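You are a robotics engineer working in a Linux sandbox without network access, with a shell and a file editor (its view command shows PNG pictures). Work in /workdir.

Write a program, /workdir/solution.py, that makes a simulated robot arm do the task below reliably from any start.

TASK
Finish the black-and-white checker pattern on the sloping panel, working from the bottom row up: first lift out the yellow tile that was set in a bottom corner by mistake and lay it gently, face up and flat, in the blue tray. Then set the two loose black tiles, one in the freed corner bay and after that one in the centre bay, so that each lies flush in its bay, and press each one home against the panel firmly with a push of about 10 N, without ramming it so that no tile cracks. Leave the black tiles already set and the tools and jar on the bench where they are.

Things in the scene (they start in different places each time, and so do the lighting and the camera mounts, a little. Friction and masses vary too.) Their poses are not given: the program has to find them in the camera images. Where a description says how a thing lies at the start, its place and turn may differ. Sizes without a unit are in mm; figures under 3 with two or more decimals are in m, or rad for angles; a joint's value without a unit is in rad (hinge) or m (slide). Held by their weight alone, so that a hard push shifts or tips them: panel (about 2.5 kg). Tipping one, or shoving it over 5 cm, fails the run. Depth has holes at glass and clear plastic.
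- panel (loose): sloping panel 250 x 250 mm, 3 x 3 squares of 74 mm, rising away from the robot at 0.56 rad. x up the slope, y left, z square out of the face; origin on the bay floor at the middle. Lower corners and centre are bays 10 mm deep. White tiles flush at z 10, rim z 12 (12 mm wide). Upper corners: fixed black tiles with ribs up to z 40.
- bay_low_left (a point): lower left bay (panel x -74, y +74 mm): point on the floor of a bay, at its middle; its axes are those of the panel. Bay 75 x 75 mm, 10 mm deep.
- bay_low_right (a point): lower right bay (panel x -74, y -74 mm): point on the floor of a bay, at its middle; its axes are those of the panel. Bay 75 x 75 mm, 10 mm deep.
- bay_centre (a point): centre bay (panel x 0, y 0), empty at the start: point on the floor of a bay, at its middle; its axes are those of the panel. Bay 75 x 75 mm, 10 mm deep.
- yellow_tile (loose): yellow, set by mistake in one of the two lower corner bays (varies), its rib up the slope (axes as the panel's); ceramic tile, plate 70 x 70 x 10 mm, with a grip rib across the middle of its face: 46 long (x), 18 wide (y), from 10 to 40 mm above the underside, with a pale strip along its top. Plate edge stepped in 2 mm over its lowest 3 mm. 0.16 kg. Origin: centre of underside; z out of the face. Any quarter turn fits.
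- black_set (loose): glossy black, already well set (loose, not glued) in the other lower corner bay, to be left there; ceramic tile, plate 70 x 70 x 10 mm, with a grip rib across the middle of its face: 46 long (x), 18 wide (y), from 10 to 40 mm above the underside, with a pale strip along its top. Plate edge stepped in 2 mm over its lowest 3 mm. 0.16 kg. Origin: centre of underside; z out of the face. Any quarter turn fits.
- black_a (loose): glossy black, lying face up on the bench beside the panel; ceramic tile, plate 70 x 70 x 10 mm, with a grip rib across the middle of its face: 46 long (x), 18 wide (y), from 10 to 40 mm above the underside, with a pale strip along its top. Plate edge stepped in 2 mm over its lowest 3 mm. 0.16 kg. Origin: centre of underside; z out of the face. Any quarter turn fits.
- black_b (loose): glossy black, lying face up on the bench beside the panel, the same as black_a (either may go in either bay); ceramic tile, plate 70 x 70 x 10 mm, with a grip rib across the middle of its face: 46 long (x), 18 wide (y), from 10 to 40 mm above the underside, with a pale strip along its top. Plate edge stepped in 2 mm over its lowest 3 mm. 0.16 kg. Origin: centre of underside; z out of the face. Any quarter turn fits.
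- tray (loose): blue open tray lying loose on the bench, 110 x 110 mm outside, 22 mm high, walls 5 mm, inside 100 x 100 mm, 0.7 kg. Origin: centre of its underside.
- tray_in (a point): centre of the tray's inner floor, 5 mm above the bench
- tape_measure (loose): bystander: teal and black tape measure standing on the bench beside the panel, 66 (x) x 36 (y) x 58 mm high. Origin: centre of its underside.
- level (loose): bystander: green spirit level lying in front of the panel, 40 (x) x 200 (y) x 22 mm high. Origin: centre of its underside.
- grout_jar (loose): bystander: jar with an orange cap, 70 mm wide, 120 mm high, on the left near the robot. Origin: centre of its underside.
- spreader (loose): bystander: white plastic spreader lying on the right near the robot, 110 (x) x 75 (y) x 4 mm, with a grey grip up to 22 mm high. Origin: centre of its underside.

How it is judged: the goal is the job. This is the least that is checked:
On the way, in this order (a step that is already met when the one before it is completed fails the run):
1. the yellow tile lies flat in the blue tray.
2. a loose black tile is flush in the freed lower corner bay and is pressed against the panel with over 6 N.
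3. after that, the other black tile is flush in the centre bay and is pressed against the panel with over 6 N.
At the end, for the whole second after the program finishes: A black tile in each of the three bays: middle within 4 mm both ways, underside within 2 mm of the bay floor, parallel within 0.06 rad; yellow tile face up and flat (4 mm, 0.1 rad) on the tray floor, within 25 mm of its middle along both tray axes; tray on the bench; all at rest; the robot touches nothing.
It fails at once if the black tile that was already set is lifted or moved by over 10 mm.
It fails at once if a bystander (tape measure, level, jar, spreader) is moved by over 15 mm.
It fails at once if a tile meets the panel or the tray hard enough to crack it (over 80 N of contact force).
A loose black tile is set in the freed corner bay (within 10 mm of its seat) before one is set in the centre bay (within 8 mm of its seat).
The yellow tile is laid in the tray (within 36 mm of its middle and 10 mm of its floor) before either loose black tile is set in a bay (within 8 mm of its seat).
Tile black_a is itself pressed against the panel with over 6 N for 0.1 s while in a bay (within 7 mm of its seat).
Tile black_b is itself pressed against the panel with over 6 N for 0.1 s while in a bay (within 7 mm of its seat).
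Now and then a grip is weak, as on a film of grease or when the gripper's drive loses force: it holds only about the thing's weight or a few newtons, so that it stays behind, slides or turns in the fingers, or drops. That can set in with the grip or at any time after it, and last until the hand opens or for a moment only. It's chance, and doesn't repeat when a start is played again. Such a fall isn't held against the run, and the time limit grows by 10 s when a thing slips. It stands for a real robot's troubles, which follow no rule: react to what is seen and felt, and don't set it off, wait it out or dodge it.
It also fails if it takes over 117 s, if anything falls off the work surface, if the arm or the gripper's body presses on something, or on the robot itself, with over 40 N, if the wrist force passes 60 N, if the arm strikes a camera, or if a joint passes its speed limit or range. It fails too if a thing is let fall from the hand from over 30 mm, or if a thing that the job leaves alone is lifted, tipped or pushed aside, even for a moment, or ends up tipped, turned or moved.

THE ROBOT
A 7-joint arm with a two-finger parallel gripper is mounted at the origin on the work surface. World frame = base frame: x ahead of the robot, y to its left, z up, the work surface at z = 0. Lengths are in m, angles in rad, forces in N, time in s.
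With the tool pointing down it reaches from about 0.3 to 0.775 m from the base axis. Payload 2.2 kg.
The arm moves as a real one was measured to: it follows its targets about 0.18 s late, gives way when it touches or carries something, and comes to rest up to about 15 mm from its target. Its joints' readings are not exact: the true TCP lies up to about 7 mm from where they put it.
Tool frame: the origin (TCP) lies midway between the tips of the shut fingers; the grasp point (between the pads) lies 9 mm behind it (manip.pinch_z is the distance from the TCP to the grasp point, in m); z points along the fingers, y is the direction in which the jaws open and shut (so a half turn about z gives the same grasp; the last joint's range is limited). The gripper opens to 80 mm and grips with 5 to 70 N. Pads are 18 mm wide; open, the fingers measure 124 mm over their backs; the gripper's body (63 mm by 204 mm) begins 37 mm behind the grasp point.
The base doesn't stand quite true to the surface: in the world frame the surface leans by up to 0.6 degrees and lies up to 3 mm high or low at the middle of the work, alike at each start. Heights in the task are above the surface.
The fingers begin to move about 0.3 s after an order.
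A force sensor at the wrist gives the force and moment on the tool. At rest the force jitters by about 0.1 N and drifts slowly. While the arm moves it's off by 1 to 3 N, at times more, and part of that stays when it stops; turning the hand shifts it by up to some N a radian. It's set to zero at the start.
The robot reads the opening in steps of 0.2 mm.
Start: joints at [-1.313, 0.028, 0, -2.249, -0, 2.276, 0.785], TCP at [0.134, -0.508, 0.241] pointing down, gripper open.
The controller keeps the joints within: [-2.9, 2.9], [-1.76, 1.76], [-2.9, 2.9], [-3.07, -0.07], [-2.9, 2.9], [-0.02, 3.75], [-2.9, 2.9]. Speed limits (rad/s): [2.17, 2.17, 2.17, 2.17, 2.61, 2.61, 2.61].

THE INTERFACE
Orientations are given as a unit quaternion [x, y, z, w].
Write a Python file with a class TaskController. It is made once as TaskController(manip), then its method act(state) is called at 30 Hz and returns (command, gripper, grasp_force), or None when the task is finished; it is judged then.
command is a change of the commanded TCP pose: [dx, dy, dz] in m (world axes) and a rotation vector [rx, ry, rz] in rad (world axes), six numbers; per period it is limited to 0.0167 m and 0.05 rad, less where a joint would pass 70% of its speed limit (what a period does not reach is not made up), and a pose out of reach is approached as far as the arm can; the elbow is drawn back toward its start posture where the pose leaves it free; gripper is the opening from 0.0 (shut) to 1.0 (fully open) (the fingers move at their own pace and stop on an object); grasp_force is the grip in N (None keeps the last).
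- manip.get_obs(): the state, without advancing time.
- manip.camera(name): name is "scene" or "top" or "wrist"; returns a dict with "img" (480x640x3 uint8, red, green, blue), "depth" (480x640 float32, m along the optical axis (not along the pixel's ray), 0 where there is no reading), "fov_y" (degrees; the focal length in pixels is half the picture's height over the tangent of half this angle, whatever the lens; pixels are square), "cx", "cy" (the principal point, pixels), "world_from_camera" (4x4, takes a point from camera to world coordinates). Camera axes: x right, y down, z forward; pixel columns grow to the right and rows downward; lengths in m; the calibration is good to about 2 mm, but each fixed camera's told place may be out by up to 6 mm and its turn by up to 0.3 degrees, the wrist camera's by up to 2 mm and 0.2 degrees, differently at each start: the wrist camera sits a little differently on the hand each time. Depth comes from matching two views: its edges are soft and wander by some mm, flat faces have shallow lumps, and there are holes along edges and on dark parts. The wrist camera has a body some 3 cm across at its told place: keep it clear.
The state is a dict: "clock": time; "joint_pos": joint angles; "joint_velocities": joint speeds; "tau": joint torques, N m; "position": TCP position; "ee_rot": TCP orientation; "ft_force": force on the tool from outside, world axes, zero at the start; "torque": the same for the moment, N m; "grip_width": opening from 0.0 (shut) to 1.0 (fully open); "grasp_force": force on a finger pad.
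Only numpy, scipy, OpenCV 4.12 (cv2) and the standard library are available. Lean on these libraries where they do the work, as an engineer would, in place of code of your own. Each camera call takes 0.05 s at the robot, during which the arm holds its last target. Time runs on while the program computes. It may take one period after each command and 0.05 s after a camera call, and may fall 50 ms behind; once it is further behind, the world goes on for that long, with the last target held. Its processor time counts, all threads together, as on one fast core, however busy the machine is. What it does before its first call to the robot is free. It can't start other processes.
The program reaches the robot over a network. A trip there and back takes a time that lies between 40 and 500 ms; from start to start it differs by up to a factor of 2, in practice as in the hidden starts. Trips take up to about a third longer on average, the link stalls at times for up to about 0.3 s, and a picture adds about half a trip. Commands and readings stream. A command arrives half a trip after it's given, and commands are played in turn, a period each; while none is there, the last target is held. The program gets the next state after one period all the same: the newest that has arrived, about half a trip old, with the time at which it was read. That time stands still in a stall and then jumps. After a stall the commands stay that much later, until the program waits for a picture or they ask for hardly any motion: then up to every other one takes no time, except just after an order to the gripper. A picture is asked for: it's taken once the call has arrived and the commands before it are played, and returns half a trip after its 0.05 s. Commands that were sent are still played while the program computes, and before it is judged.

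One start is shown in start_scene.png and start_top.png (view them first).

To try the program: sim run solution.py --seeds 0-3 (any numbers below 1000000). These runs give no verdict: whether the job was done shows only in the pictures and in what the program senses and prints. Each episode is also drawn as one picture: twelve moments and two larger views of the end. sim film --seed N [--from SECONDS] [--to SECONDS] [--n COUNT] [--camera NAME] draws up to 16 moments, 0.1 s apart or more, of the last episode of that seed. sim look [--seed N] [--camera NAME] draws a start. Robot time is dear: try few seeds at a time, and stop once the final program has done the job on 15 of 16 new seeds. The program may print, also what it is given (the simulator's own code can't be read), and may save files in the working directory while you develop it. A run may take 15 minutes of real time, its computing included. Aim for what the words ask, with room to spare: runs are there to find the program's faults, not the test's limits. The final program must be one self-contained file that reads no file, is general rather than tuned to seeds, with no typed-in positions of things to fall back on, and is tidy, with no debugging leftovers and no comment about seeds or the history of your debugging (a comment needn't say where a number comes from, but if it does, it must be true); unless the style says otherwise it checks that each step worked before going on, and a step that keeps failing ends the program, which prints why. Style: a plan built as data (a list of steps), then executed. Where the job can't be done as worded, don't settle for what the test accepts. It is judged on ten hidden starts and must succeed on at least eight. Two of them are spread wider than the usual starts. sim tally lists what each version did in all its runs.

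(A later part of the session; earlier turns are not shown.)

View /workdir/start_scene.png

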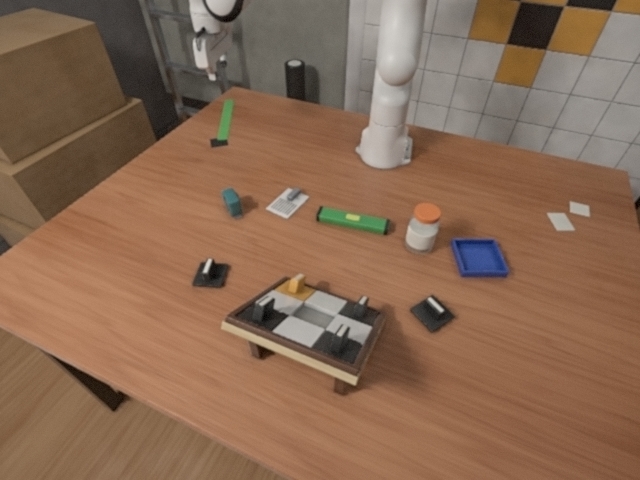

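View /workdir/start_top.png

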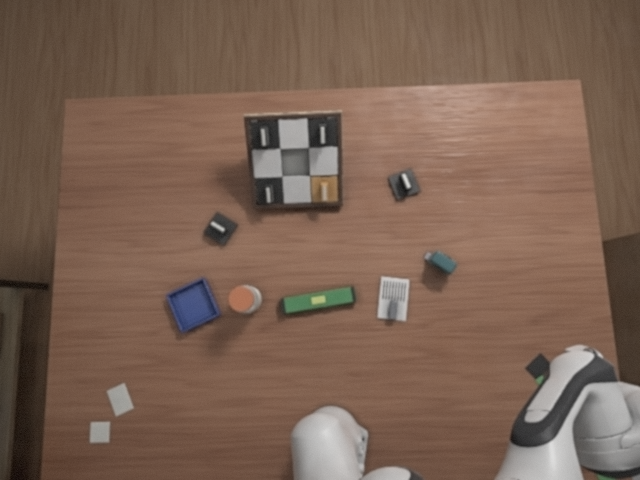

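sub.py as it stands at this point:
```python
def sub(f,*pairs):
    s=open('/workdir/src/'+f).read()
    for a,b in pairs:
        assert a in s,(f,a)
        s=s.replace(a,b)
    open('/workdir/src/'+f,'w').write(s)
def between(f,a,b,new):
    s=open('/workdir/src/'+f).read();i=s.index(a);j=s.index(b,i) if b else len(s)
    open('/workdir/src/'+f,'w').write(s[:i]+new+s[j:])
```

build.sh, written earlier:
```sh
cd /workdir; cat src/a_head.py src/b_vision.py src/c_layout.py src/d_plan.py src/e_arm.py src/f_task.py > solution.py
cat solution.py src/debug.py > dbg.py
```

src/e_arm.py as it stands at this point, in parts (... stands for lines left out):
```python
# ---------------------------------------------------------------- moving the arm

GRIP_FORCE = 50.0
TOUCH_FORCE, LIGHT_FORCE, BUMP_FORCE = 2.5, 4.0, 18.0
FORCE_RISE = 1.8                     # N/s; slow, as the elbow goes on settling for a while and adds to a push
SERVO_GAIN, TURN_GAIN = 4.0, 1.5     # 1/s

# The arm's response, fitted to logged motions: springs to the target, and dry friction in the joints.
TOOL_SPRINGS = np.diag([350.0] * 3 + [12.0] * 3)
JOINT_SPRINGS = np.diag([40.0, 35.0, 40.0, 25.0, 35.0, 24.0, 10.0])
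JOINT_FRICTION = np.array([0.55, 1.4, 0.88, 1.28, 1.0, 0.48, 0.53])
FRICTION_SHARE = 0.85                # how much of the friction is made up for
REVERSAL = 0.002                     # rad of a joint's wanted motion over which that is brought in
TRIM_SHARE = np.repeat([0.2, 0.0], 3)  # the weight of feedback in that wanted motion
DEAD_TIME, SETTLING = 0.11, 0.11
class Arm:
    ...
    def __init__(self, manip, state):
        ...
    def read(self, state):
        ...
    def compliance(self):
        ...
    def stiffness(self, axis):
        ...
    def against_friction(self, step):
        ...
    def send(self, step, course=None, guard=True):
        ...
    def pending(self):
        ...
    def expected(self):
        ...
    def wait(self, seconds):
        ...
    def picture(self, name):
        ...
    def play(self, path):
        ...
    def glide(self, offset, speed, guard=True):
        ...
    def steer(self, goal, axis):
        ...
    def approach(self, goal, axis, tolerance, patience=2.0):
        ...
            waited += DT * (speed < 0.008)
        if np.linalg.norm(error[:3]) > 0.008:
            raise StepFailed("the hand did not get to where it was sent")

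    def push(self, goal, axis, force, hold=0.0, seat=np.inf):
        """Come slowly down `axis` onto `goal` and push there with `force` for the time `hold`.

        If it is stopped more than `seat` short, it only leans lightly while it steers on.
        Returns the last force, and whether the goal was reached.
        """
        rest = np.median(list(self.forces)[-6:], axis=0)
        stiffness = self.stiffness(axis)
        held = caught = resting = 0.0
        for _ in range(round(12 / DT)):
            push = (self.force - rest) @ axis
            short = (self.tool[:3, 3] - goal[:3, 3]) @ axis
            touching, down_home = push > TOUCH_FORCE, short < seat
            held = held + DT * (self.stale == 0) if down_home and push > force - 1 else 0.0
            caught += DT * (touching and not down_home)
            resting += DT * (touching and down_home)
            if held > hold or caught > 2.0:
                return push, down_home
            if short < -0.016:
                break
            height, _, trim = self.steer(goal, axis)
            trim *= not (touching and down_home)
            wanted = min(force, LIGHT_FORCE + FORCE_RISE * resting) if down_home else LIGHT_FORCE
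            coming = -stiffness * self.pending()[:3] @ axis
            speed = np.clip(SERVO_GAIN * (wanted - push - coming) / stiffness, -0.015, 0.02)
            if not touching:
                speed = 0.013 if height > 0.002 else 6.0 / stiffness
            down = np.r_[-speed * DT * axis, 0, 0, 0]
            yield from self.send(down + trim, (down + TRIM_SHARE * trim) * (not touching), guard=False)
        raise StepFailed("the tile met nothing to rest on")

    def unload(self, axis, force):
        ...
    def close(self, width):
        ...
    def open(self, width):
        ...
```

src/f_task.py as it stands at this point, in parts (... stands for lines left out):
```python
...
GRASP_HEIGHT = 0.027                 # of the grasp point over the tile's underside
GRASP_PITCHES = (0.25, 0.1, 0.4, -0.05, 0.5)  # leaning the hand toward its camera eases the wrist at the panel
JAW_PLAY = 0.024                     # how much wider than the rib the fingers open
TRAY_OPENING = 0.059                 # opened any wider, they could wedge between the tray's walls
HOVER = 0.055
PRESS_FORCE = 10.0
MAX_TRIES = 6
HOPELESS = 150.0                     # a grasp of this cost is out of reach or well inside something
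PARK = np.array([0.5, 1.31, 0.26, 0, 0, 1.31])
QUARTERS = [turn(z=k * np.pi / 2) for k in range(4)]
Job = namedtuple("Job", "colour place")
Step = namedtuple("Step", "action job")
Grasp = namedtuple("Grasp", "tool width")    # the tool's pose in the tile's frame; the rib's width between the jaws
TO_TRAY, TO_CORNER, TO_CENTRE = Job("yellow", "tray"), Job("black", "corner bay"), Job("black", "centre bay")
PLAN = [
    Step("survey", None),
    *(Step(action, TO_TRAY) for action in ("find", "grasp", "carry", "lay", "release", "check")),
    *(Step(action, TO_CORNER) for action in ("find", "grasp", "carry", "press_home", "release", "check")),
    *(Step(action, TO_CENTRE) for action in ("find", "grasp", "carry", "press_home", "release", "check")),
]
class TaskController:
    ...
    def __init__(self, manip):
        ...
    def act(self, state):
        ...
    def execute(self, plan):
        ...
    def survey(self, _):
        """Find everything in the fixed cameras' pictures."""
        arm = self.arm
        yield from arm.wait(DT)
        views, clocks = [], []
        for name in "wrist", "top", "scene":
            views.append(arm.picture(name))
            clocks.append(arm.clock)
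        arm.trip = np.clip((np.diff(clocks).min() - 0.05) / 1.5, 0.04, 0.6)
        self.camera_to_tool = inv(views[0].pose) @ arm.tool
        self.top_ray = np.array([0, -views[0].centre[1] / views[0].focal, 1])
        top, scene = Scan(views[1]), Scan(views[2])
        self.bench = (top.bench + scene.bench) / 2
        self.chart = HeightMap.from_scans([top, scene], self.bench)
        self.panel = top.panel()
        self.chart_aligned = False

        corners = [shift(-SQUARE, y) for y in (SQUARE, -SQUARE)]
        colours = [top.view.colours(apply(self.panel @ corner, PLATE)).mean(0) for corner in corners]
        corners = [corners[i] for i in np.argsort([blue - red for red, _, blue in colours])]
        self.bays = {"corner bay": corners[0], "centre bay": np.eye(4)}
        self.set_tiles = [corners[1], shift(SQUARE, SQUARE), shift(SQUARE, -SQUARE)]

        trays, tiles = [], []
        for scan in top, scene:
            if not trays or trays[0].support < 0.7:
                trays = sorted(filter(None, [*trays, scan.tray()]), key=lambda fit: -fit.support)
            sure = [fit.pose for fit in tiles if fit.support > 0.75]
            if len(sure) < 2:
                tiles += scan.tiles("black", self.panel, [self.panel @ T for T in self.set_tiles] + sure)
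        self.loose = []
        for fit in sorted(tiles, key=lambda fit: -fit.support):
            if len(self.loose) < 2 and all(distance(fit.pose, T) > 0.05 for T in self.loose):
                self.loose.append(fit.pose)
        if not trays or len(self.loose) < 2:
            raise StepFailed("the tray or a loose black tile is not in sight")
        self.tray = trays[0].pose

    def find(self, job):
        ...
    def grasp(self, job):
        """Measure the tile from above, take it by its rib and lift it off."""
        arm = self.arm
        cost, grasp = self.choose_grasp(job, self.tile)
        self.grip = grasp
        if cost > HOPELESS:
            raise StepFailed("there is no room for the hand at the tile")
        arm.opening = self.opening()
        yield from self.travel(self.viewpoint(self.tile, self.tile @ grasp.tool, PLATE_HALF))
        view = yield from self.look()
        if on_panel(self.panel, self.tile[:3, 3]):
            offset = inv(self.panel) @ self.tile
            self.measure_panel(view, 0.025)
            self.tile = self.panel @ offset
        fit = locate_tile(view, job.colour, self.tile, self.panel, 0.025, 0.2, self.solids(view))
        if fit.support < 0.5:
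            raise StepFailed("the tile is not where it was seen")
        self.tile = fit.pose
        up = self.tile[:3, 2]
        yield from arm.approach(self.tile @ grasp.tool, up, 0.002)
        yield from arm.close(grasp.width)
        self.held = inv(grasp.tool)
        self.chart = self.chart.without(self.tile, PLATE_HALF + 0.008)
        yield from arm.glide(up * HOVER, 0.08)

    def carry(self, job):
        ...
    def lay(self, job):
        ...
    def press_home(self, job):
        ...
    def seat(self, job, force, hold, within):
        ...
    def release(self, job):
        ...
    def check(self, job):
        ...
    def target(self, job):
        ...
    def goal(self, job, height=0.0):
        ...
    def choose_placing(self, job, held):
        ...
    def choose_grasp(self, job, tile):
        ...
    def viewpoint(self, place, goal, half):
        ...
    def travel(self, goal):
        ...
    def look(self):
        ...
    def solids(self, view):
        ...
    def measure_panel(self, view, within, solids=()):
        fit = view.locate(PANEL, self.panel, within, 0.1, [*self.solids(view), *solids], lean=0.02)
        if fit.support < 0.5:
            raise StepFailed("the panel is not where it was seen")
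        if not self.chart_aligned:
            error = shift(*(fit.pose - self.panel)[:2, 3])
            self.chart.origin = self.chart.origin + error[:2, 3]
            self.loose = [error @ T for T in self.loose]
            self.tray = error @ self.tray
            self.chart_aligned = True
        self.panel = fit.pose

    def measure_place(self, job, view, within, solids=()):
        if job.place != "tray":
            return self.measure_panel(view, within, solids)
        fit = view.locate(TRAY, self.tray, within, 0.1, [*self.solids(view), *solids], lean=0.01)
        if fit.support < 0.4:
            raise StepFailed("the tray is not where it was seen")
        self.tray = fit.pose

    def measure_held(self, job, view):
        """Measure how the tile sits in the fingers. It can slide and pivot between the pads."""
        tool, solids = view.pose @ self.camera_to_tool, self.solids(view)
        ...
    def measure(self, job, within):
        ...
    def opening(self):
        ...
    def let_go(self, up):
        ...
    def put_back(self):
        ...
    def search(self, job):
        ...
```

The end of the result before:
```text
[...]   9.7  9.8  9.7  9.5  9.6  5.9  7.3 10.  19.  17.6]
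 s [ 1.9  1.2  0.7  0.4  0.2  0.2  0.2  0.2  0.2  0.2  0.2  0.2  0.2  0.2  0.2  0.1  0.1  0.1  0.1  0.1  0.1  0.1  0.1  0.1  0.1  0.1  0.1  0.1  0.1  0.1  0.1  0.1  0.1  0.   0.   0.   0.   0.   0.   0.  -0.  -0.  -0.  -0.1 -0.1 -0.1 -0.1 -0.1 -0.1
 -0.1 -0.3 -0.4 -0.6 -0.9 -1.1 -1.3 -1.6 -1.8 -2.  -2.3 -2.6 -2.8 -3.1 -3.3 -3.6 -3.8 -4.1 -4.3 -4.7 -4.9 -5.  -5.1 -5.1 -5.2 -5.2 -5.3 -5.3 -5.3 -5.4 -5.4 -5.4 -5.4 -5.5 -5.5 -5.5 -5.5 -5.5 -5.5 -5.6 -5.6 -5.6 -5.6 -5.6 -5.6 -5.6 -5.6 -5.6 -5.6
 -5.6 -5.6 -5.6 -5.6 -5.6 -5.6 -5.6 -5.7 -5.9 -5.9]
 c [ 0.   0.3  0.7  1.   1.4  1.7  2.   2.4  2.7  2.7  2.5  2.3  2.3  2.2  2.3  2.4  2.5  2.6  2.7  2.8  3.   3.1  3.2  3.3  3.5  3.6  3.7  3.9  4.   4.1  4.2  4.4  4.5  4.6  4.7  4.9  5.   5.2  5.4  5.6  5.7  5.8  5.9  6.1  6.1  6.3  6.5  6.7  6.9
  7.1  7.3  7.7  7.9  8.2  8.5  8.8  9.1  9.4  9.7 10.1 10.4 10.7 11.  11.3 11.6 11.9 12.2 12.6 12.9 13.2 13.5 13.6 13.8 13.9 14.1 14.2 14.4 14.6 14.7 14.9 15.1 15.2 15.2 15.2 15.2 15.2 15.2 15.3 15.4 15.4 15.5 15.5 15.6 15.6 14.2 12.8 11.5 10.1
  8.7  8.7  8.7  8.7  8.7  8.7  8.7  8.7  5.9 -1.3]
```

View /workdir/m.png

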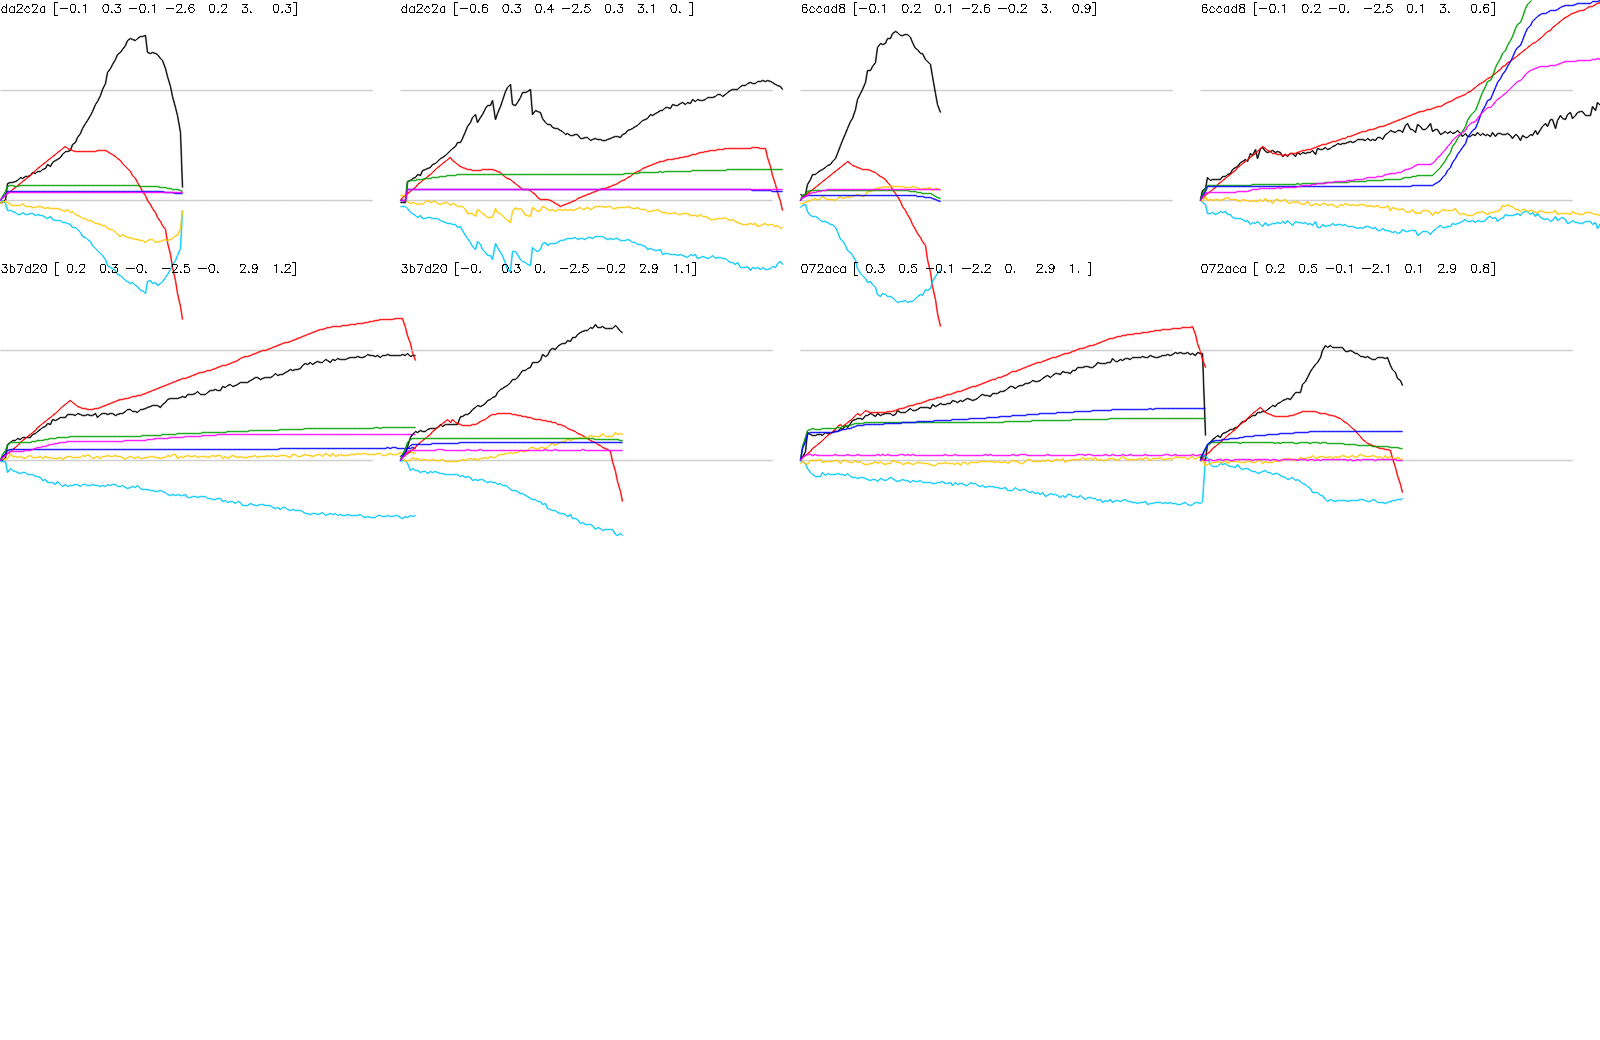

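```bash
cd /workdir; export OMP_NUM_THREADS=1; cat > t6.py <<'E'
import pickle,sys
import numpy as np
np.set_printoptions(precision=0,suppress=True,linewidth=250)
for h in sys.argv[1:]:
    L=pickle.load(open(f'data/r_{h}.pkl','rb'));T=L['ticks']
    idx=[i for i,t in enumerate(T) if t[2].startswith('press_home')]
    for g in np.split(idx,np.nonzero(np.diff(idx)>1)[0]+1):
        r=range(g[0],g[-1],15);v=np.array([T[i][0]['joint_velocities'] for i in r]);q=np.array([T[i][0]['joint_pos'] for i in r])
        f=np.array([np.linalg.norm(T[i][0]['ft_force']-T[g[0]][0]['ft_force']) for i in r])
        print(h,'q5',q[:,4]*100,'\n       v5',v[:,4]*1e3,'\n       v3',v[:,2]*1e3,'\n       f ',f, 'q6 %.2f'%q[-1,5])
E
python t6.py da2c2a 6ccad8 3b7d20 072aca 929705 6e45ad
```

```text
da2c2a q5 [18. 25. 25. 25. 25. 25. 24. 21. 19. 17.] 
       v5 [641.  -1.  -1.   0.   1.  -3. -56. -48. -39. -30.] 
       v3 [  8. 113. 119.  95.  76.  59.  31.  25.  24.  21.] 
       f  [0. 1. 1. 1. 1. 1. 1. 2. 4. 9.] q6 2.95
da2c2a q5 [43. 46. 43. 40. 37. 35. 33. 31. 30. 29. 28. 27. 26. 25. 24. 23.] 
       v5 [ 65.   1. -67. -72. -41. -41. -41. -31. -33. -16. -19. -16. -16. -16. -16. -13.] 
       v3 [  -0. -196.  -90.  -81.  -37.  -24.  -14.   -3.   -3.   -2.   -3.   -2.   -0.   -1.   -0.   -1.] 
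       f  [ 0.  1.  1.  1.  1.  1.  1.  1.  4.  9.  9.  8.  6.  7.  9. 10.] q6 3.07
6ccad8 q5 [  5.  -0. -13. -16. -16. -16. -16. -16. -16. -15.] 
       v5 [-281. -161. -126.  -33.    2.    2.    1.   -0.   24.   25.] 
       v3 [ -95. -151. -196. -136.  -95.  -69.  -45.  -27.  -14.  -17.] 
       f  [ 0.  2.  1.  1.  1.  1.  1.  2.  6. 14.] q6 2.97
6ccad8 q5 [-6.  7. 11. 12. 13. 13. 13. 13. 13. 13. 12. 12. 11. 11. 11. 10. 10. 10.  9.] 
       v5 [267.   1.  69.  30.   0.   1.  -0.   0.  -1.  -8. -14. -11. -10. -10.  -7.  -6.  -4.  -3.  -5.] 
       v3 [-190.   96.   96.   77.   61.   49.   35.   22.   14.   17.   12.   11.   10.    8.    7.    8.    6.    5.    5.] 
       f  [0. 1. 1. 1. 1. 1. 1. 2. 4. 4. 5. 6. 6. 7. 6. 6. 7. 8. 9.] q6 2.97
3b7d20 q5 [-1. -5. -5. -5. -5. -5. -5. -4. -4. -4. -4. -4. -4. -4. -4. -4. -4.] 
       v5 [-282.   -1.    0.   -0.   -1.    7.    3.    1.    1.   -1.   -2.    0.   -0.    1.    0.   -0.    0.] 
       v3 [-153.   -1.    7.   10.   11.   10.    5.    3.    2.    0.   -1.    1.    1.   -1.    1.   -0.   -0.] 
       f  [0. 1. 1. 2. 1. 1. 1. 2. 4. 4. 4. 6. 6. 7. 8. 9. 9.] q6 2.92
3b7d20 q5 [ -9. -13. -14. -15. -15. -15. -15. -15. -15. -15. -15. -14.] 
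       v5 [-420.   -1.  -36.  -11.   -2.    0.    0.   -1.    1.   10.   10.    9.] 
       v3 [ -84. -103. -107.  -80.  -63.  -47.  -32.  -23.  -17.  -17.  -16.  -14.] 
       f  [ 0.  1.  1.  0.  0.  1.  0.  3.  4.  6.  9. 11.] q6 2.90
072aca q5 [-4.  3.  3.  3.  3.  3.  3.  2.  1.  1.  0. -0. -1. -1. -1. -1.] 
       v5 [428.   1.  -1.   2.   2.  -2. -13. -18. -15. -13.  -9.  -8.  -5.  -7.  -4.  -4.] 
       v3 [115. 135.  43.  21.  10.   8.   4.   1.   5.   8.   7.   5.   5.   4.   4.   3.] 
       f  [ 0.  1.  1.  1.  1.  1.  1.  3.  5.  5.  6.  6.  7.  8.  9. 10.] q6 2.88
072aca q5 [14. 20. 18. 15. 13. 11.  9.  8.  6.  5.  4.] 
       v5 [409.   0. -46. -52. -43. -37. -33. -25. -24. -19. -16.] 
       v3 [221.   3.  37.  19.  21.  22.  20.  16.  13.   9.   7.] 
       f  [ 0.  2.  1.  1.  2.  2.  1.  2.  4.  5. 10.] q6 2.94
929705 q5 [ 5. 11. 10. 10.  9.  7.  6.  5.  4.  3.] 
       v5 [477.  -2.   0.   1. -35. -30. -24. -23. -18. -19.] 
       v3 [246.  37.  55.  35.  25.  22.  19.  16.  11.   8.] 
       f  [ 0.  2.  1.  1.  1.  1.  1.  3.  8. 14.] q6 2.93
929705 q5 [-33. -40. -39. -36. -33. -30. -28. -26. -24. -22.] 
       v5 [-586.   16.   51.   62.   59.   52.   48.   42.   40.   33.] 
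       v3 [-357.   -0.  -83.  -56.  -45.  -35.  -30.  -21.  -15.  -15.] 
       f  [0. 1. 1. 0. 1. 1. 1. 3. 5. 9.] q6 2.96
6e45ad q5 [17. 20. 20. 20. 20. 19. 16. 15. 13. 12. 10.] 
       v5 [296.  23.  -1.  -1.   0. -51. -45. -35. -28. -22. -21.] 
       v3 [170. 110.  69.  24.  27.  17.  17.  15.  17.  14.  11.] 
       f  [ 0.  1.  1.  1.  2.  1.  1.  3.  5.  8. 11.] q6 2.90
6e45ad q5 [11. 12. 12. 12. 12. 11. 10.  9.  9.  8.  8.] 
       v5 [ 88.  -2.   0.   0. -14. -27. -16.  -9.  -8. -10. -12.] 
       v3 [ 31. 135.  56.  22.  14.   2.   4.   1.   2.   6.   4.] 
       f  [ 0.  1.  1.  1.  1.  1.  1.  3.  6.  9. 11.] q6 3.06
```

```bash
cd /workdir; export OMP_NUM_THREADS=1; python - <<'E'
from sub import *
sub('e_arm.py',("        for _ in range(round(12 / DT)):","        for period in range(round(14 / DT)):"),
("""            if not touching:
                speed = 0.013 if height > 0.002 else 6.0 / stiffness
""","""            if not touching:
                unsettled = hold > 0 and abs(self.q[4]) > SETTLED_WRIST and period * DT < 5.0
                speed = 0.013 if height > 0.003 else 0.0 if unsettled else 6.0 / stiffness
"""),
("""        If it is stopped more than `seat` short, it only leans lightly while it steers on.
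""","""        If it is stopped more than `seat` short, it only leans lightly while it steers on.
        A held push waits just short of the goal for the elbow, whose drift would add to the force.
"""),
("FORCE_RISE = 1.8                     # N/s; slow, as the elbow goes on settling for a while and adds to a push\n","FORCE_RISE = 3.0                     # N/s\nSETTLED_WRIST = 0.07                 # joint 5 is this near zero once the elbow is drawn back\n"))
E
sh build.sh; sim run dbg.py --seeds 103,106,107,108
```

```text
seed 103: ran (61.76 s, 2.02 s of it while the program computed)
  peaks (forces smoothed over 0.04 s; joint_speed as a share of its limit): {'wrist_N': 10.63, 'joint_speed': 0.54}
  printed:
    18.0 s: yellow tile in the tray: 1.8 mm off the middle, 1.5 mm high, tilted 0.006 rad
    38.0 s: pressed with 9.4 N
    40.5 s: black tile in the corner bay: 3.0 mm off the middle, -0.1 mm high, tilted 0.010 rad
    57.6 s: pressed with 10.7 N
    60.1 s: black tile in the centre bay: 2.7 mm off the middle, 0.1 mm high, tilted 0.006 rad
    Finished after 60.1 s
    log da2c2a trip 0.19
seed 106: ran (68.28 s, 2.24 s of it while the program computed)
  peaks (forces smoothed over 0.04 s; joint_speed as a share of its limit): {'wrist_N': 8.79, 'joint_speed': 0.57}
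  printed:
    19.4 s: yellow tile in the tray: 1.7 mm off the middle, 1.4 mm high, tilted 0.006 rad
    41.5 s: pressed with 9.5 N
    44.0 s: black tile in the corner bay: 3.0 mm off the middle, 0.0 mm high, tilted 0.007 rad
    64.0 s: pressed with 9.7 N
    66.7 s: black tile in the centre bay: 2.6 mm off the middle, -0.0 mm high, tilted 0.003 rad
    Finished after 66.7 s
    log 6ccad8 trip 0.27
seed 107: ran (55.7 s, 2.29 s of it while the program computed)
  peaks (forces smoothed over 0.04 s; joint_speed as a share of its limit): {'wrist_N': 10.85, 'joint_speed': 0.51}
  printed:
    16.4 s: yellow tile in the tray: 1.9 mm off the middle, 0.7 mm high, tilted 0.008 rad
    35.0 s: pressed with 10.9 N
    37.6 s: black tile in the corner bay: 2.7 mm off the middle, -0.0 mm high, tilted 0.006 rad
    51.8 s: pressed with 10.9 N
    54.1 s: black tile in the centre bay: 2.7 mm off the middle, 0.2 mm high, tilted 0.003 rad
    Finished after 54.1 s
    log 382163 trip 0.19
seed 108: ran (61.59 s, 1.87 s of it while the program computed)
  peaks (forces smoothed over 0.04 s; joint_speed as a share of its limit): {'wrist_N': 8.49, 'joint_speed': 0.55}
  printed:
    16.9 s: yellow tile in the tray: 2.3 mm off the middle, 1.2 mm high, tilted 0.003 rad
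    39.2 s: pressed with 9.5 N
    41.9 s: black tile in the corner bay: 2.9 mm off the middle, 0.1 mm high, tilted 0.006 rad
    57.5 s: pressed with 9.5 N
    60.1 s: black tile in the centre bay: 3.0 mm off the middle, 0.1 mm high, tilted 0.006 rad
    Finished after 60.1 s
    log 211a16 trip 0.24
seed 103 drawn, picture: /workdir/pics/film_40_103.png
seed 106 drawn, picture: /workdir/pics/film_40_106.png
seed 107 drawn, picture: /workdir/pics/film_40_107.png
seed 108 drawn, picture: /workdir/pics/film_40_108.png
4 run
```

```bash
cd /workdir; export OMP_NUM_THREADS=1; cat > mkdrop.py <<'E'
import sys
s=open('dbg.py').read()
s+='''
_Log=TaskController
DROPS=%s
class TaskController(_Log):
    left=0
    def act(s,st):
        r=super().act(st)
        if r is None: return r
        g=s.commands;job=g.gi_frame.f_locals.get('job');name=_LOG['ticks'][-1][2]
        if DROPS and s.held is not None and s.arm.grip and job.place==DROPS[0][0] and name.startswith(DROPS[0][1]):
            ref=s.target(job) if DROPS[0][2]>0 else s.tile
            d=np.linalg.norm((s.arm.tool@s.held)[:2,3]-ref[:2,3])
            if (d<DROPS[0][2] if DROPS[0][2]>0 else d>-DROPS[0][2]):
                print('%%.1f forced drop'%%st['clock'],DROPS.pop(0));s.left=10
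        if s.left:
            s.left-=1;r=(r[0],min(1,(s.grip.width+.008)/.08),r[2])
        return r
'''%sys.argv[1]
open('drop.py','w').write(s)
E
python mkdrop.py "[('tray','carry',-.035),('centre bay','carry',.045)]"; sim run drop.py --seeds 109-110
```

```text
seed 109: ran (89.19 s, 4.39 s of it while the program computed)
  peaks (forces smoothed over 0.04 s; joint_speed as a share of its limit): {'wrist_N': 10.31, 'joint_speed': 0.49}
  printed:
    10.5 forced drop ('tray', 'carry', -0.035)
    11.8 s: carry (yellow tile to tray) failed: the tile slipped out of the fingers
    26.1 s: grasp (yellow tile to tray) failed: the tile slipped out of the fingers
    44.6 s: yellow tile in the tray: 2.6 mm off the middle, 1.5 mm high, tilted 0.002 rad
    64.3 s: pressed with 9.8 N
    66.8 s: black tile in the corner bay: 3.0 mm off the middle, -0.1 mm high, tilted 0.007 rad
    84.9 s: pressed with 10.8 N
    87.6 s: black tile in the centre bay: 2.7 mm off the middle, 0.1 mm high, tilted 0.003 rad
    Finished after 87.6 s
    log f14915 trip 0.23
seed 110: ran (86.55 s, 5.21 s of it while the program computed)
  peaks (forces smoothed over 0.04 s; joint_speed as a share of its limit): {'wrist_N': 8.45, 'joint_speed': 0.47}
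  printed:
    11.1 forced drop ('tray', 'carry', -0.035)
    12.3 s: carry (yellow tile to tray) failed: the tile slipped out of the fingers
    31.6 s: yellow tile in the tray: 2.5 mm off the middle, 0.5 mm high, tilted 0.014 rad
    52.1 s: pressed with 9.6 N
    54.6 s: black tile in the corner bay: 2.9 mm off the middle, -0.2 mm high, tilted 0.006 rad
    62.1 forced drop ('centre bay', 'carry', 0.045)
    63.8 s: press_home (black tile to centre bay) failed: the tile slipped out of the fingers
    71.1 s: grasp (black tile to centre bay) failed: the panel is not where it was seen
    74.7 s: grasp (black tile to centre bay) failed: the panel is not where it was seen
    78.3 s: grasp (black tile to centre bay) failed: the panel is not where it was seen
    81.7 s: grasp (black tile to centre bay) failed: the panel is not where it was seen
    85.0 s: grasp (black tile to centre bay) failed: the panel is not where it was seen
    Giving up after 6 tries: the panel is not where it was seen
    log 68d9cf trip 0.25
seed 109 drawn, picture: /workdir/pics/film_42_109.png
seed 110 drawn, picture: /workdir/pics/film_42_110.png
2 run
```

```bash
cd /workdir; export OMP_NUM_THREADS=1; cat show.py; python show.py 68d9cf 10; python - <<'E'
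import pickle,numpy as np
L=pickle.load(open('data/r_68d9cf.pkl','rb'))
for e in L['ev']:
    if e[1]>=10: print(e[1],e[2],e[3][:3,3].round(3),round(e[4],2))
E
```

View /workdir/m.png

View /workdir/pics/film_42_109.png

```text
import sys,pickle,cv2,numpy as np
import solution as S
from solution import *
np.set_printoptions(precision=3,suppress=True,linewidth=170)
L=pickle.load(open(f'data/r_{sys.argv[1]}.pkl','rb'))
a=int(sys.argv[2]) if len(sys.argv)>2 else 3
ims=[]
for i,(n,s,k) in list(enumerate(L['pics']))[a:a+12]:
    v=View(s);im=s['img'][...,::-1].copy();y=40
    for e in L['ev']:
        if e[0]=='fit' and e[1]==i:
            sh=eval(e[2]);p,_,_=v.edges(sh,e[3],[Box(*b) for b in e[5]])
            if len(p):
              for u in v.project(apply(e[3],p))[0]: cv2.circle(im,(int(u[0]*16),int(u[1]*16)),20,(0,0,255) if 'TILE' in e[2] else (0,200,0),-1,cv2.LINE_AA,4)
            cv2.putText(im,f'{e[2]} {e[4]:.2f}',(5,y),0,.6,(0,255,255),2);y+=22
    tk=L['ticks'][min(k,len(L['ticks'])-1)]
    cv2.putText(im,f'#{i} {tk[0]["clock"]:.1f}s {L["ticks"][k-1][2]}',(5,18),0,.6,(0,255,255),2);ims.append(im)
while len(ims)%3: ims.append(ims[0]*0)
cv2.imwrite('m.png',np.vstack([np.hstack(ims[k:k+3]) for k in range(0,len(ims),3)]))
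10 FREE_TILE["black"] [0.617 0.136 0.087] 0.98
10 PANEL [0.718 0.067 0.085] 0.73
11 PANEL [0.718 0.067 0.085] 0.97
11 TILE [0.654 0.14  0.043] 1.0
12 FREE_TILE["black"] [0.626 0.311 0.005] 1.0
13 FREE_TILE["black"] [0.682 0.06  0.124] 0.82
13 PANEL [0.718 0.067 0.084] 0.92
15 FREE_TILE["black"] [0.648 0.047 0.048] 0.81
16 PANEL [0.715 0.066 0.094] 0.27
17 FREE_TILE["black"] [0.646 0.055 0.049] 0.72
18 PANEL [0.716 0.065 0.094] 0.3
19 FREE_TILE["black"] [0.646 0.053 0.049] 0.77
20 PANEL [0.716 0.065 0.095] 0.32
21 FREE_TILE["black"] [0.646 0.053 0.049] 0.78
22 PANEL [0.716 0.065 0.094] 0.29
23 FREE_TILE["black"] [0.646 0.053 0.049] 0.76
24 PANEL [0.716 0.065 0.094] 0.34
```

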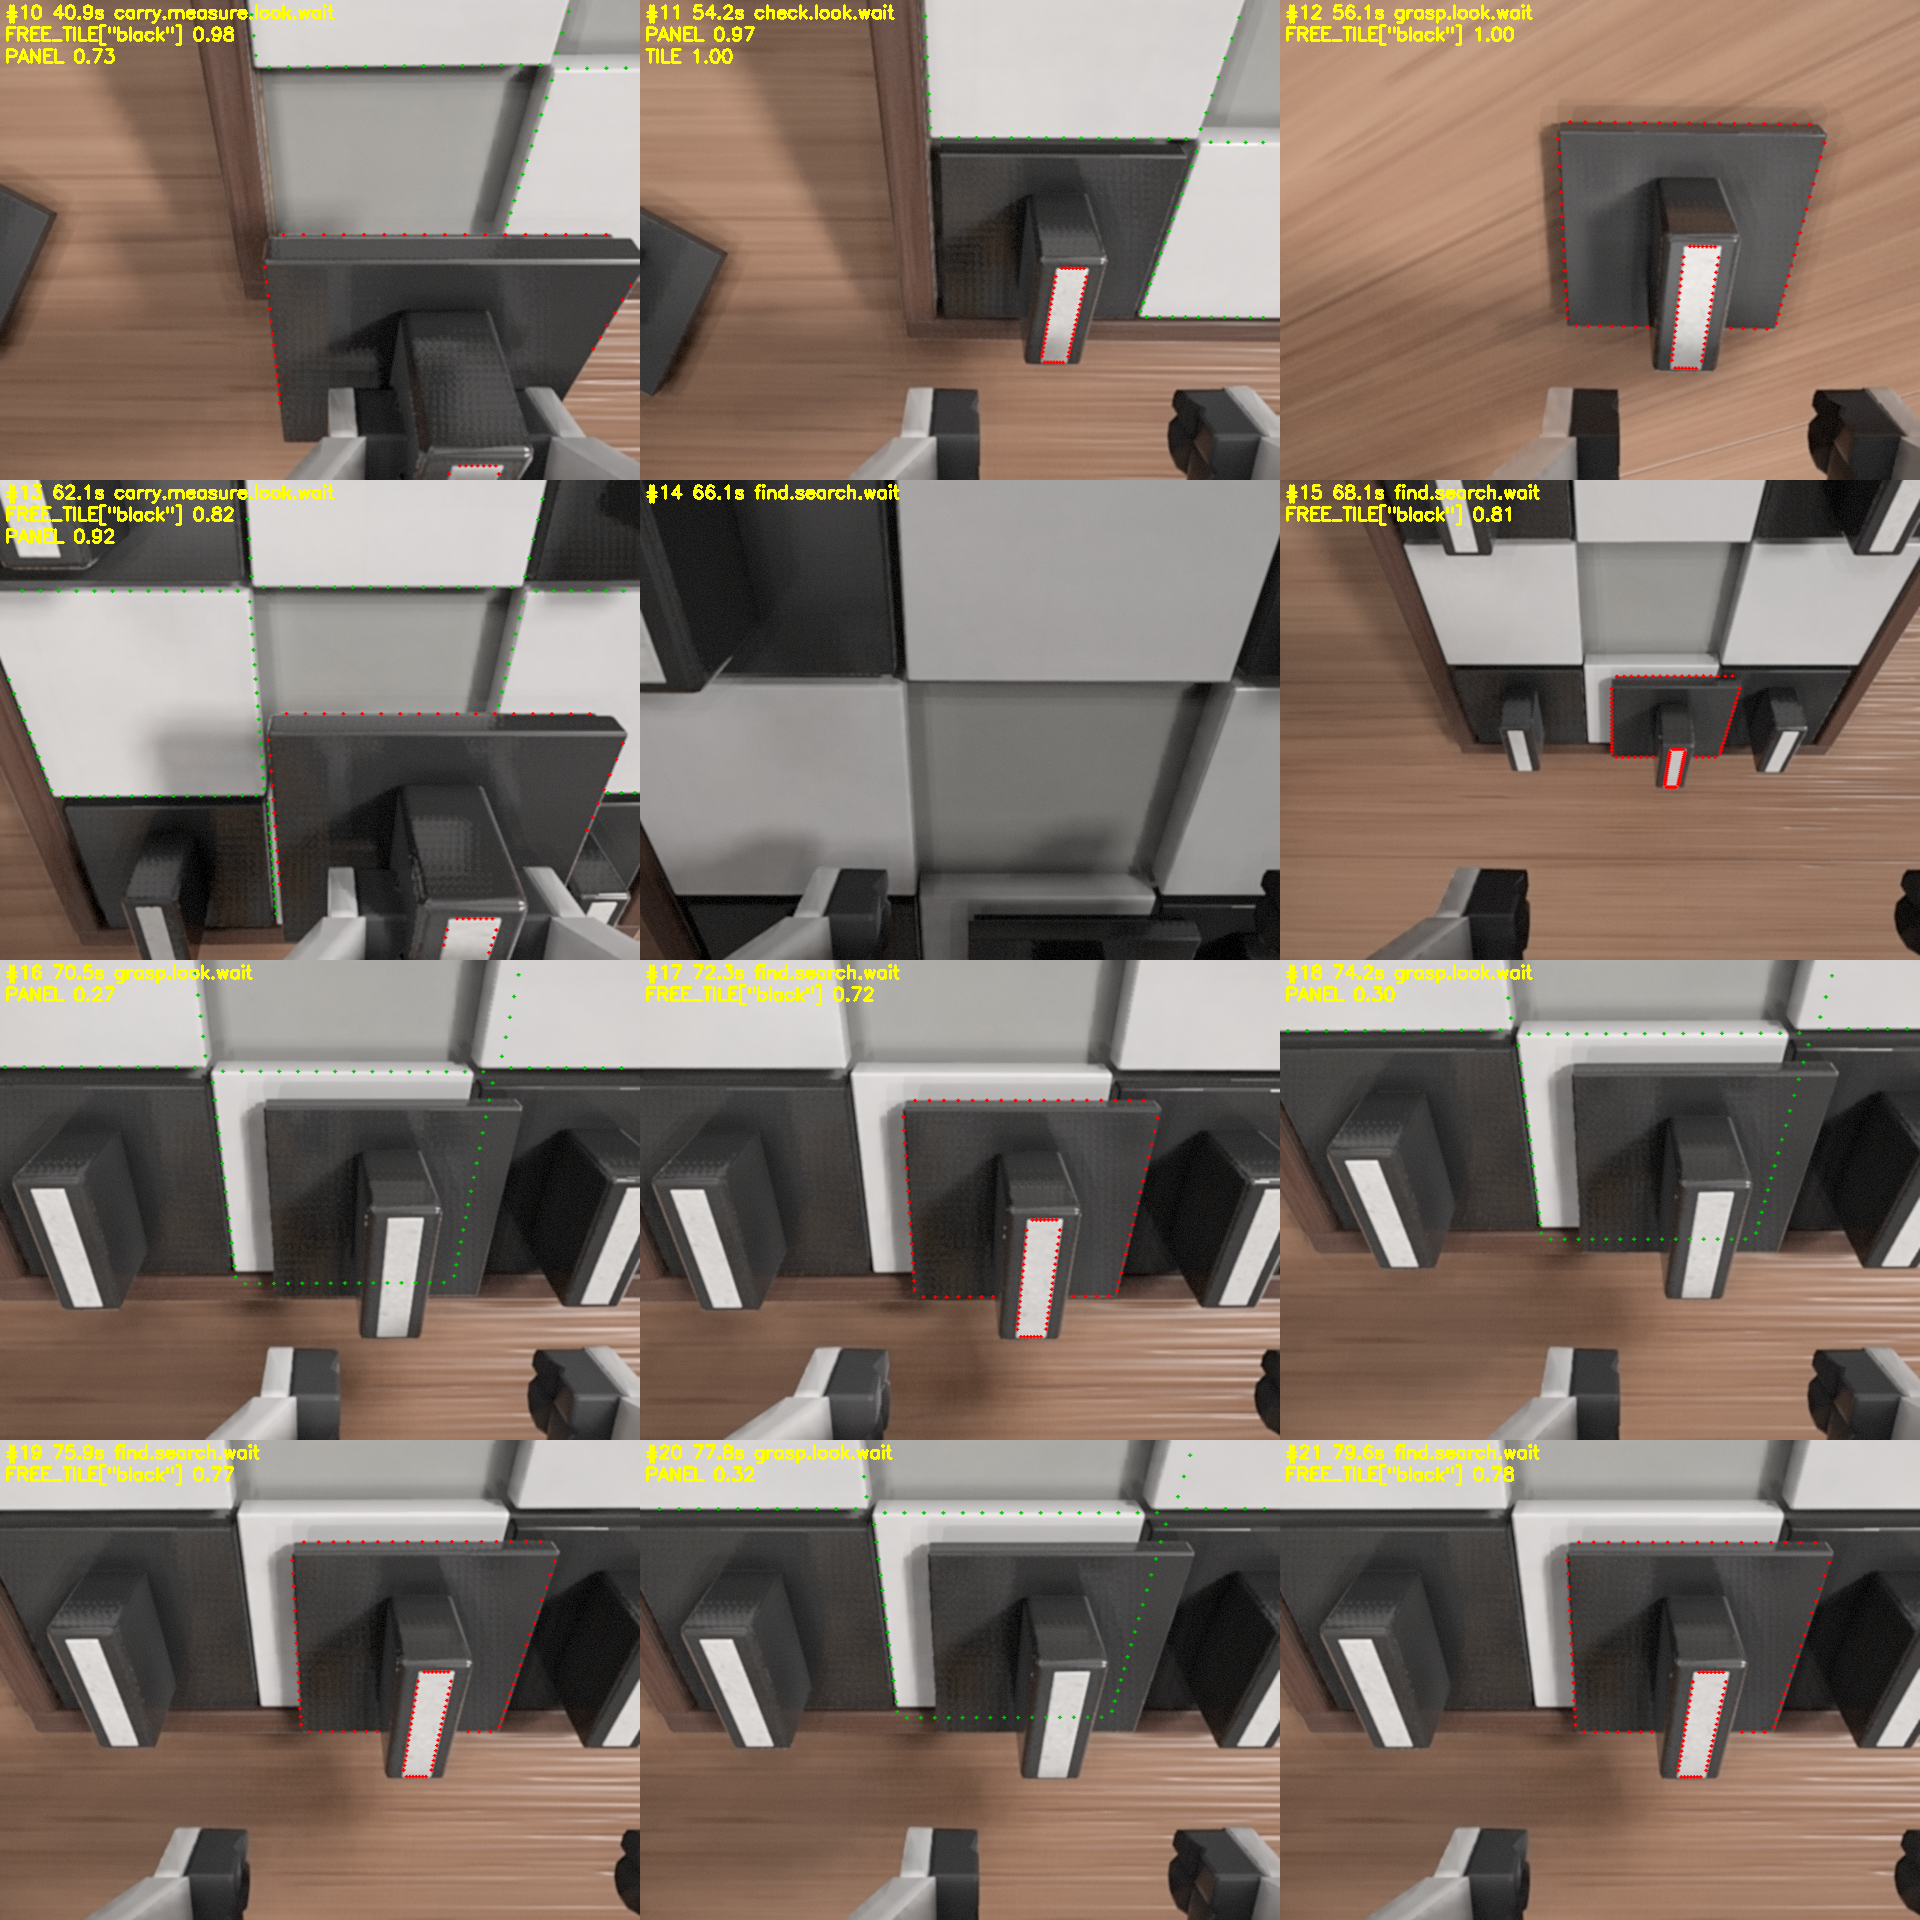

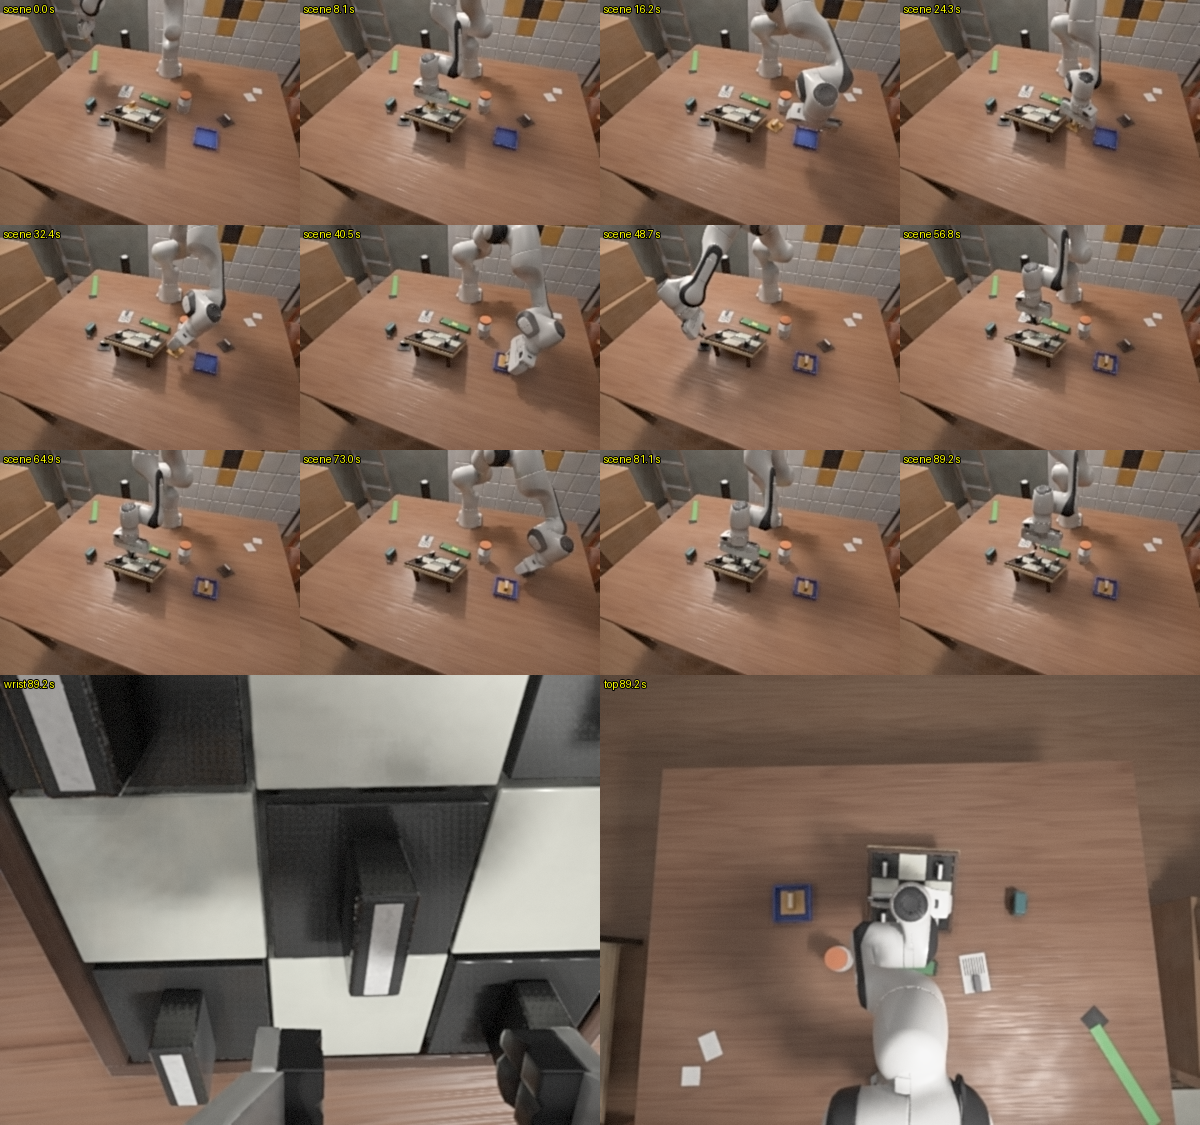

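```bash
cd /workdir; export OMP_NUM_THREADS=1; python - <<'E'
from sub import *
sub('f_task.py',("""        if on_panel(self.panel, self.tile[:3, 3]):
            offset = inv(self.panel) @ self.tile
            self.measure_panel(view, 0.025)
            self.tile = self.panel @ offset
""","""        if not self.aligned:
            self.align(view)
"""),
("self.chart_aligned = False","self.aligned = False"),
("""        if not self.chart_aligned:
            error = shift(*(fit.pose - self.panel)[:2, 3])
            self.chart.origin = self.chart.origin + error[:2, 3]
            self.loose = [error @ T for T in self.loose]
            self.tray = error @ self.tray
            self.chart_aligned = True
        self.panel = fit.pose
""","""        self.panel = fit.pose

    def align(self, view):
        \"\"\"Correct what the fixed cameras saw by how far off they put the panel.\"\"\"
        surveyed = self.panel
        self.measure_panel(view, 0.025)
        error = shift(*(self.panel - surveyed)[:2, 3])
        self.chart.origin = self.chart.origin + error[:2, 3]
        self.loose = [error @ T for T in self.loose]
        self.tray = error @ self.tray
        self.tile = self.panel @ inv(surveyed) @ self.tile
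        self.aligned = True
"""))
E
sh build.sh; python mkdrop.py "[('centre bay','carry',.07)]"; sim run drop.py --seeds 110-111;  python mkdrop.py "[('corner bay','carry',.08),('centre bay','press_home',.02)]"; sim run drop.py --seeds 112-113
```

```text
seed 110: ran (74.97 s, 2.77 s of it while the program computed)
  peaks (forces smoothed over 0.04 s; joint_speed as a share of its limit): {'wrist_N': 8.66, 'joint_speed': 0.48}
  printed:
    19.0 s: yellow tile in the tray: 2.9 mm off the middle, 0.6 mm high, tilted 0.005 rad
    40.0 s: pressed with 9.5 N
    42.4 s: black tile in the corner bay: 2.9 mm off the middle, -0.2 mm high, tilted 0.006 rad
    50.1 forced drop ('centre bay', 'carry', 0.07)
    51.8 s: press_home (black tile to centre bay) failed: the tile slipped out of the fingers
    70.9 s: pressed with 9.5 N
    73.4 s: black tile in the centre bay: 2.7 mm off the middle, -0.0 mm high, tilted 0.004 rad
    Finished after 73.4 s
    log 68d9cf trip 0.25
seed 111: ran (68.39 s, 3.23 s of it while the program computed)
  peaks (forces smoothed over 0.04 s; joint_speed as a share of its limit): {'wrist_N': 8.69, 'joint_speed': 0.55}
  printed:
    18.1 s: yellow tile in the tray: 1.6 mm off the middle, 1.3 mm high, tilted 0.007 rad
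    34.0 s: pressed with 9.4 N
    36.5 s: black tile in the corner bay: 3.0 mm off the middle, -0.1 mm high, tilted 0.003 rad
    45.9 forced drop ('centre bay', 'carry', 0.07)
    47.0 s: carry (black tile to centre bay) failed: the tile is not to be seen in the fingers
    47.2 s: find (black tile to centre bay) failed: the tile slipped out of the fingers
    64.4 s: pressed with 9.6 N
    66.8 s: black tile in the centre bay: 3.1 mm off the middle, 0.0 mm high, tilted 0.006 rad
    Finished after 66.8 s
    log 3bd815 trip 0.21
seed 110 drawn, picture: /workdir/pics/film_44_110.png
seed 111 drawn, picture: /workdir/pics/film_44_111.png
2 run
seed 112: ran (96.13 s, 4.18 s of it while the program computed)
  peaks (forces smoothed over 0.04 s; joint_speed as a share of its limit): {'wrist_N': 13.09, 'joint_speed': 0.5}
  printed:
    18.1 s: yellow tile in the tray: 1.8 mm off the middle, 1.3 mm high, tilted 0.005 rad
    27.7 forced drop ('corner bay', 'carry', 0.08)
    29.2 s: press_home (black tile to corner bay) failed: the tile slipped out of the fingers
    49.3 s: pressed with 9.4 N
    51.7 s: black tile in the corner bay: 2.7 mm off the middle, -0.1 mm high, tilted 0.007 rad
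    61.4 forced drop ('centre bay', 'press_home', 0.02)
    64.3 s: the tile caught on the edge of the centre bay
    66.8 s: press_home (black tile to centre bay) failed: the tile has slid or turned in the fingers
    91.9 s: pressed with 9.6 N
    94.5 s: black tile in the centre bay: 2.7 mm off the middle, 0.1 mm high, tilted 0.003 rad
    Finished after 94.5 s
    log 214e8a trip 0.18
seed 113: ran (82.99 s, 2.54 s of it while the program computed)
  peaks (forces smoothed over 0.04 s; joint_speed as a share of its limit): {'wrist_N': 9.99, 'joint_speed': 0.46}
  printed:
    16.0 s: yellow tile in the tray: 2.6 mm off the middle, 1.6 mm high, tilted 0.013 rad
    24.8 forced drop ('corner bay', 'carry', 0.08)
    25.8 s: carry (black tile to corner bay) failed: the tile slipped out of the fingers
    42.1 s: pressed with 9.6 N
    44.4 s: black tile in the corner bay: 3.0 mm off the middle, -0.0 mm high, tilted 0.008 rad
    52.7 forced drop ('centre bay', 'press_home', 0.02)
    54.0 s: press_home (black tile to centre bay) failed: the tile slipped out of the fingers
    79.1 s: pressed with 9.8 N
    81.4 s: black tile in the centre bay: 2.5 mm off the middle, 0.1 mm high, tilted 0.003 rad
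    Finished after 81.4 s
    log c3b0ff trip 0.18
seed 112 drawn, picture: /workdir/pics/film_46_112.png
seed 113 drawn, picture: /workdir/pics/film_46_113.png
2 run
```

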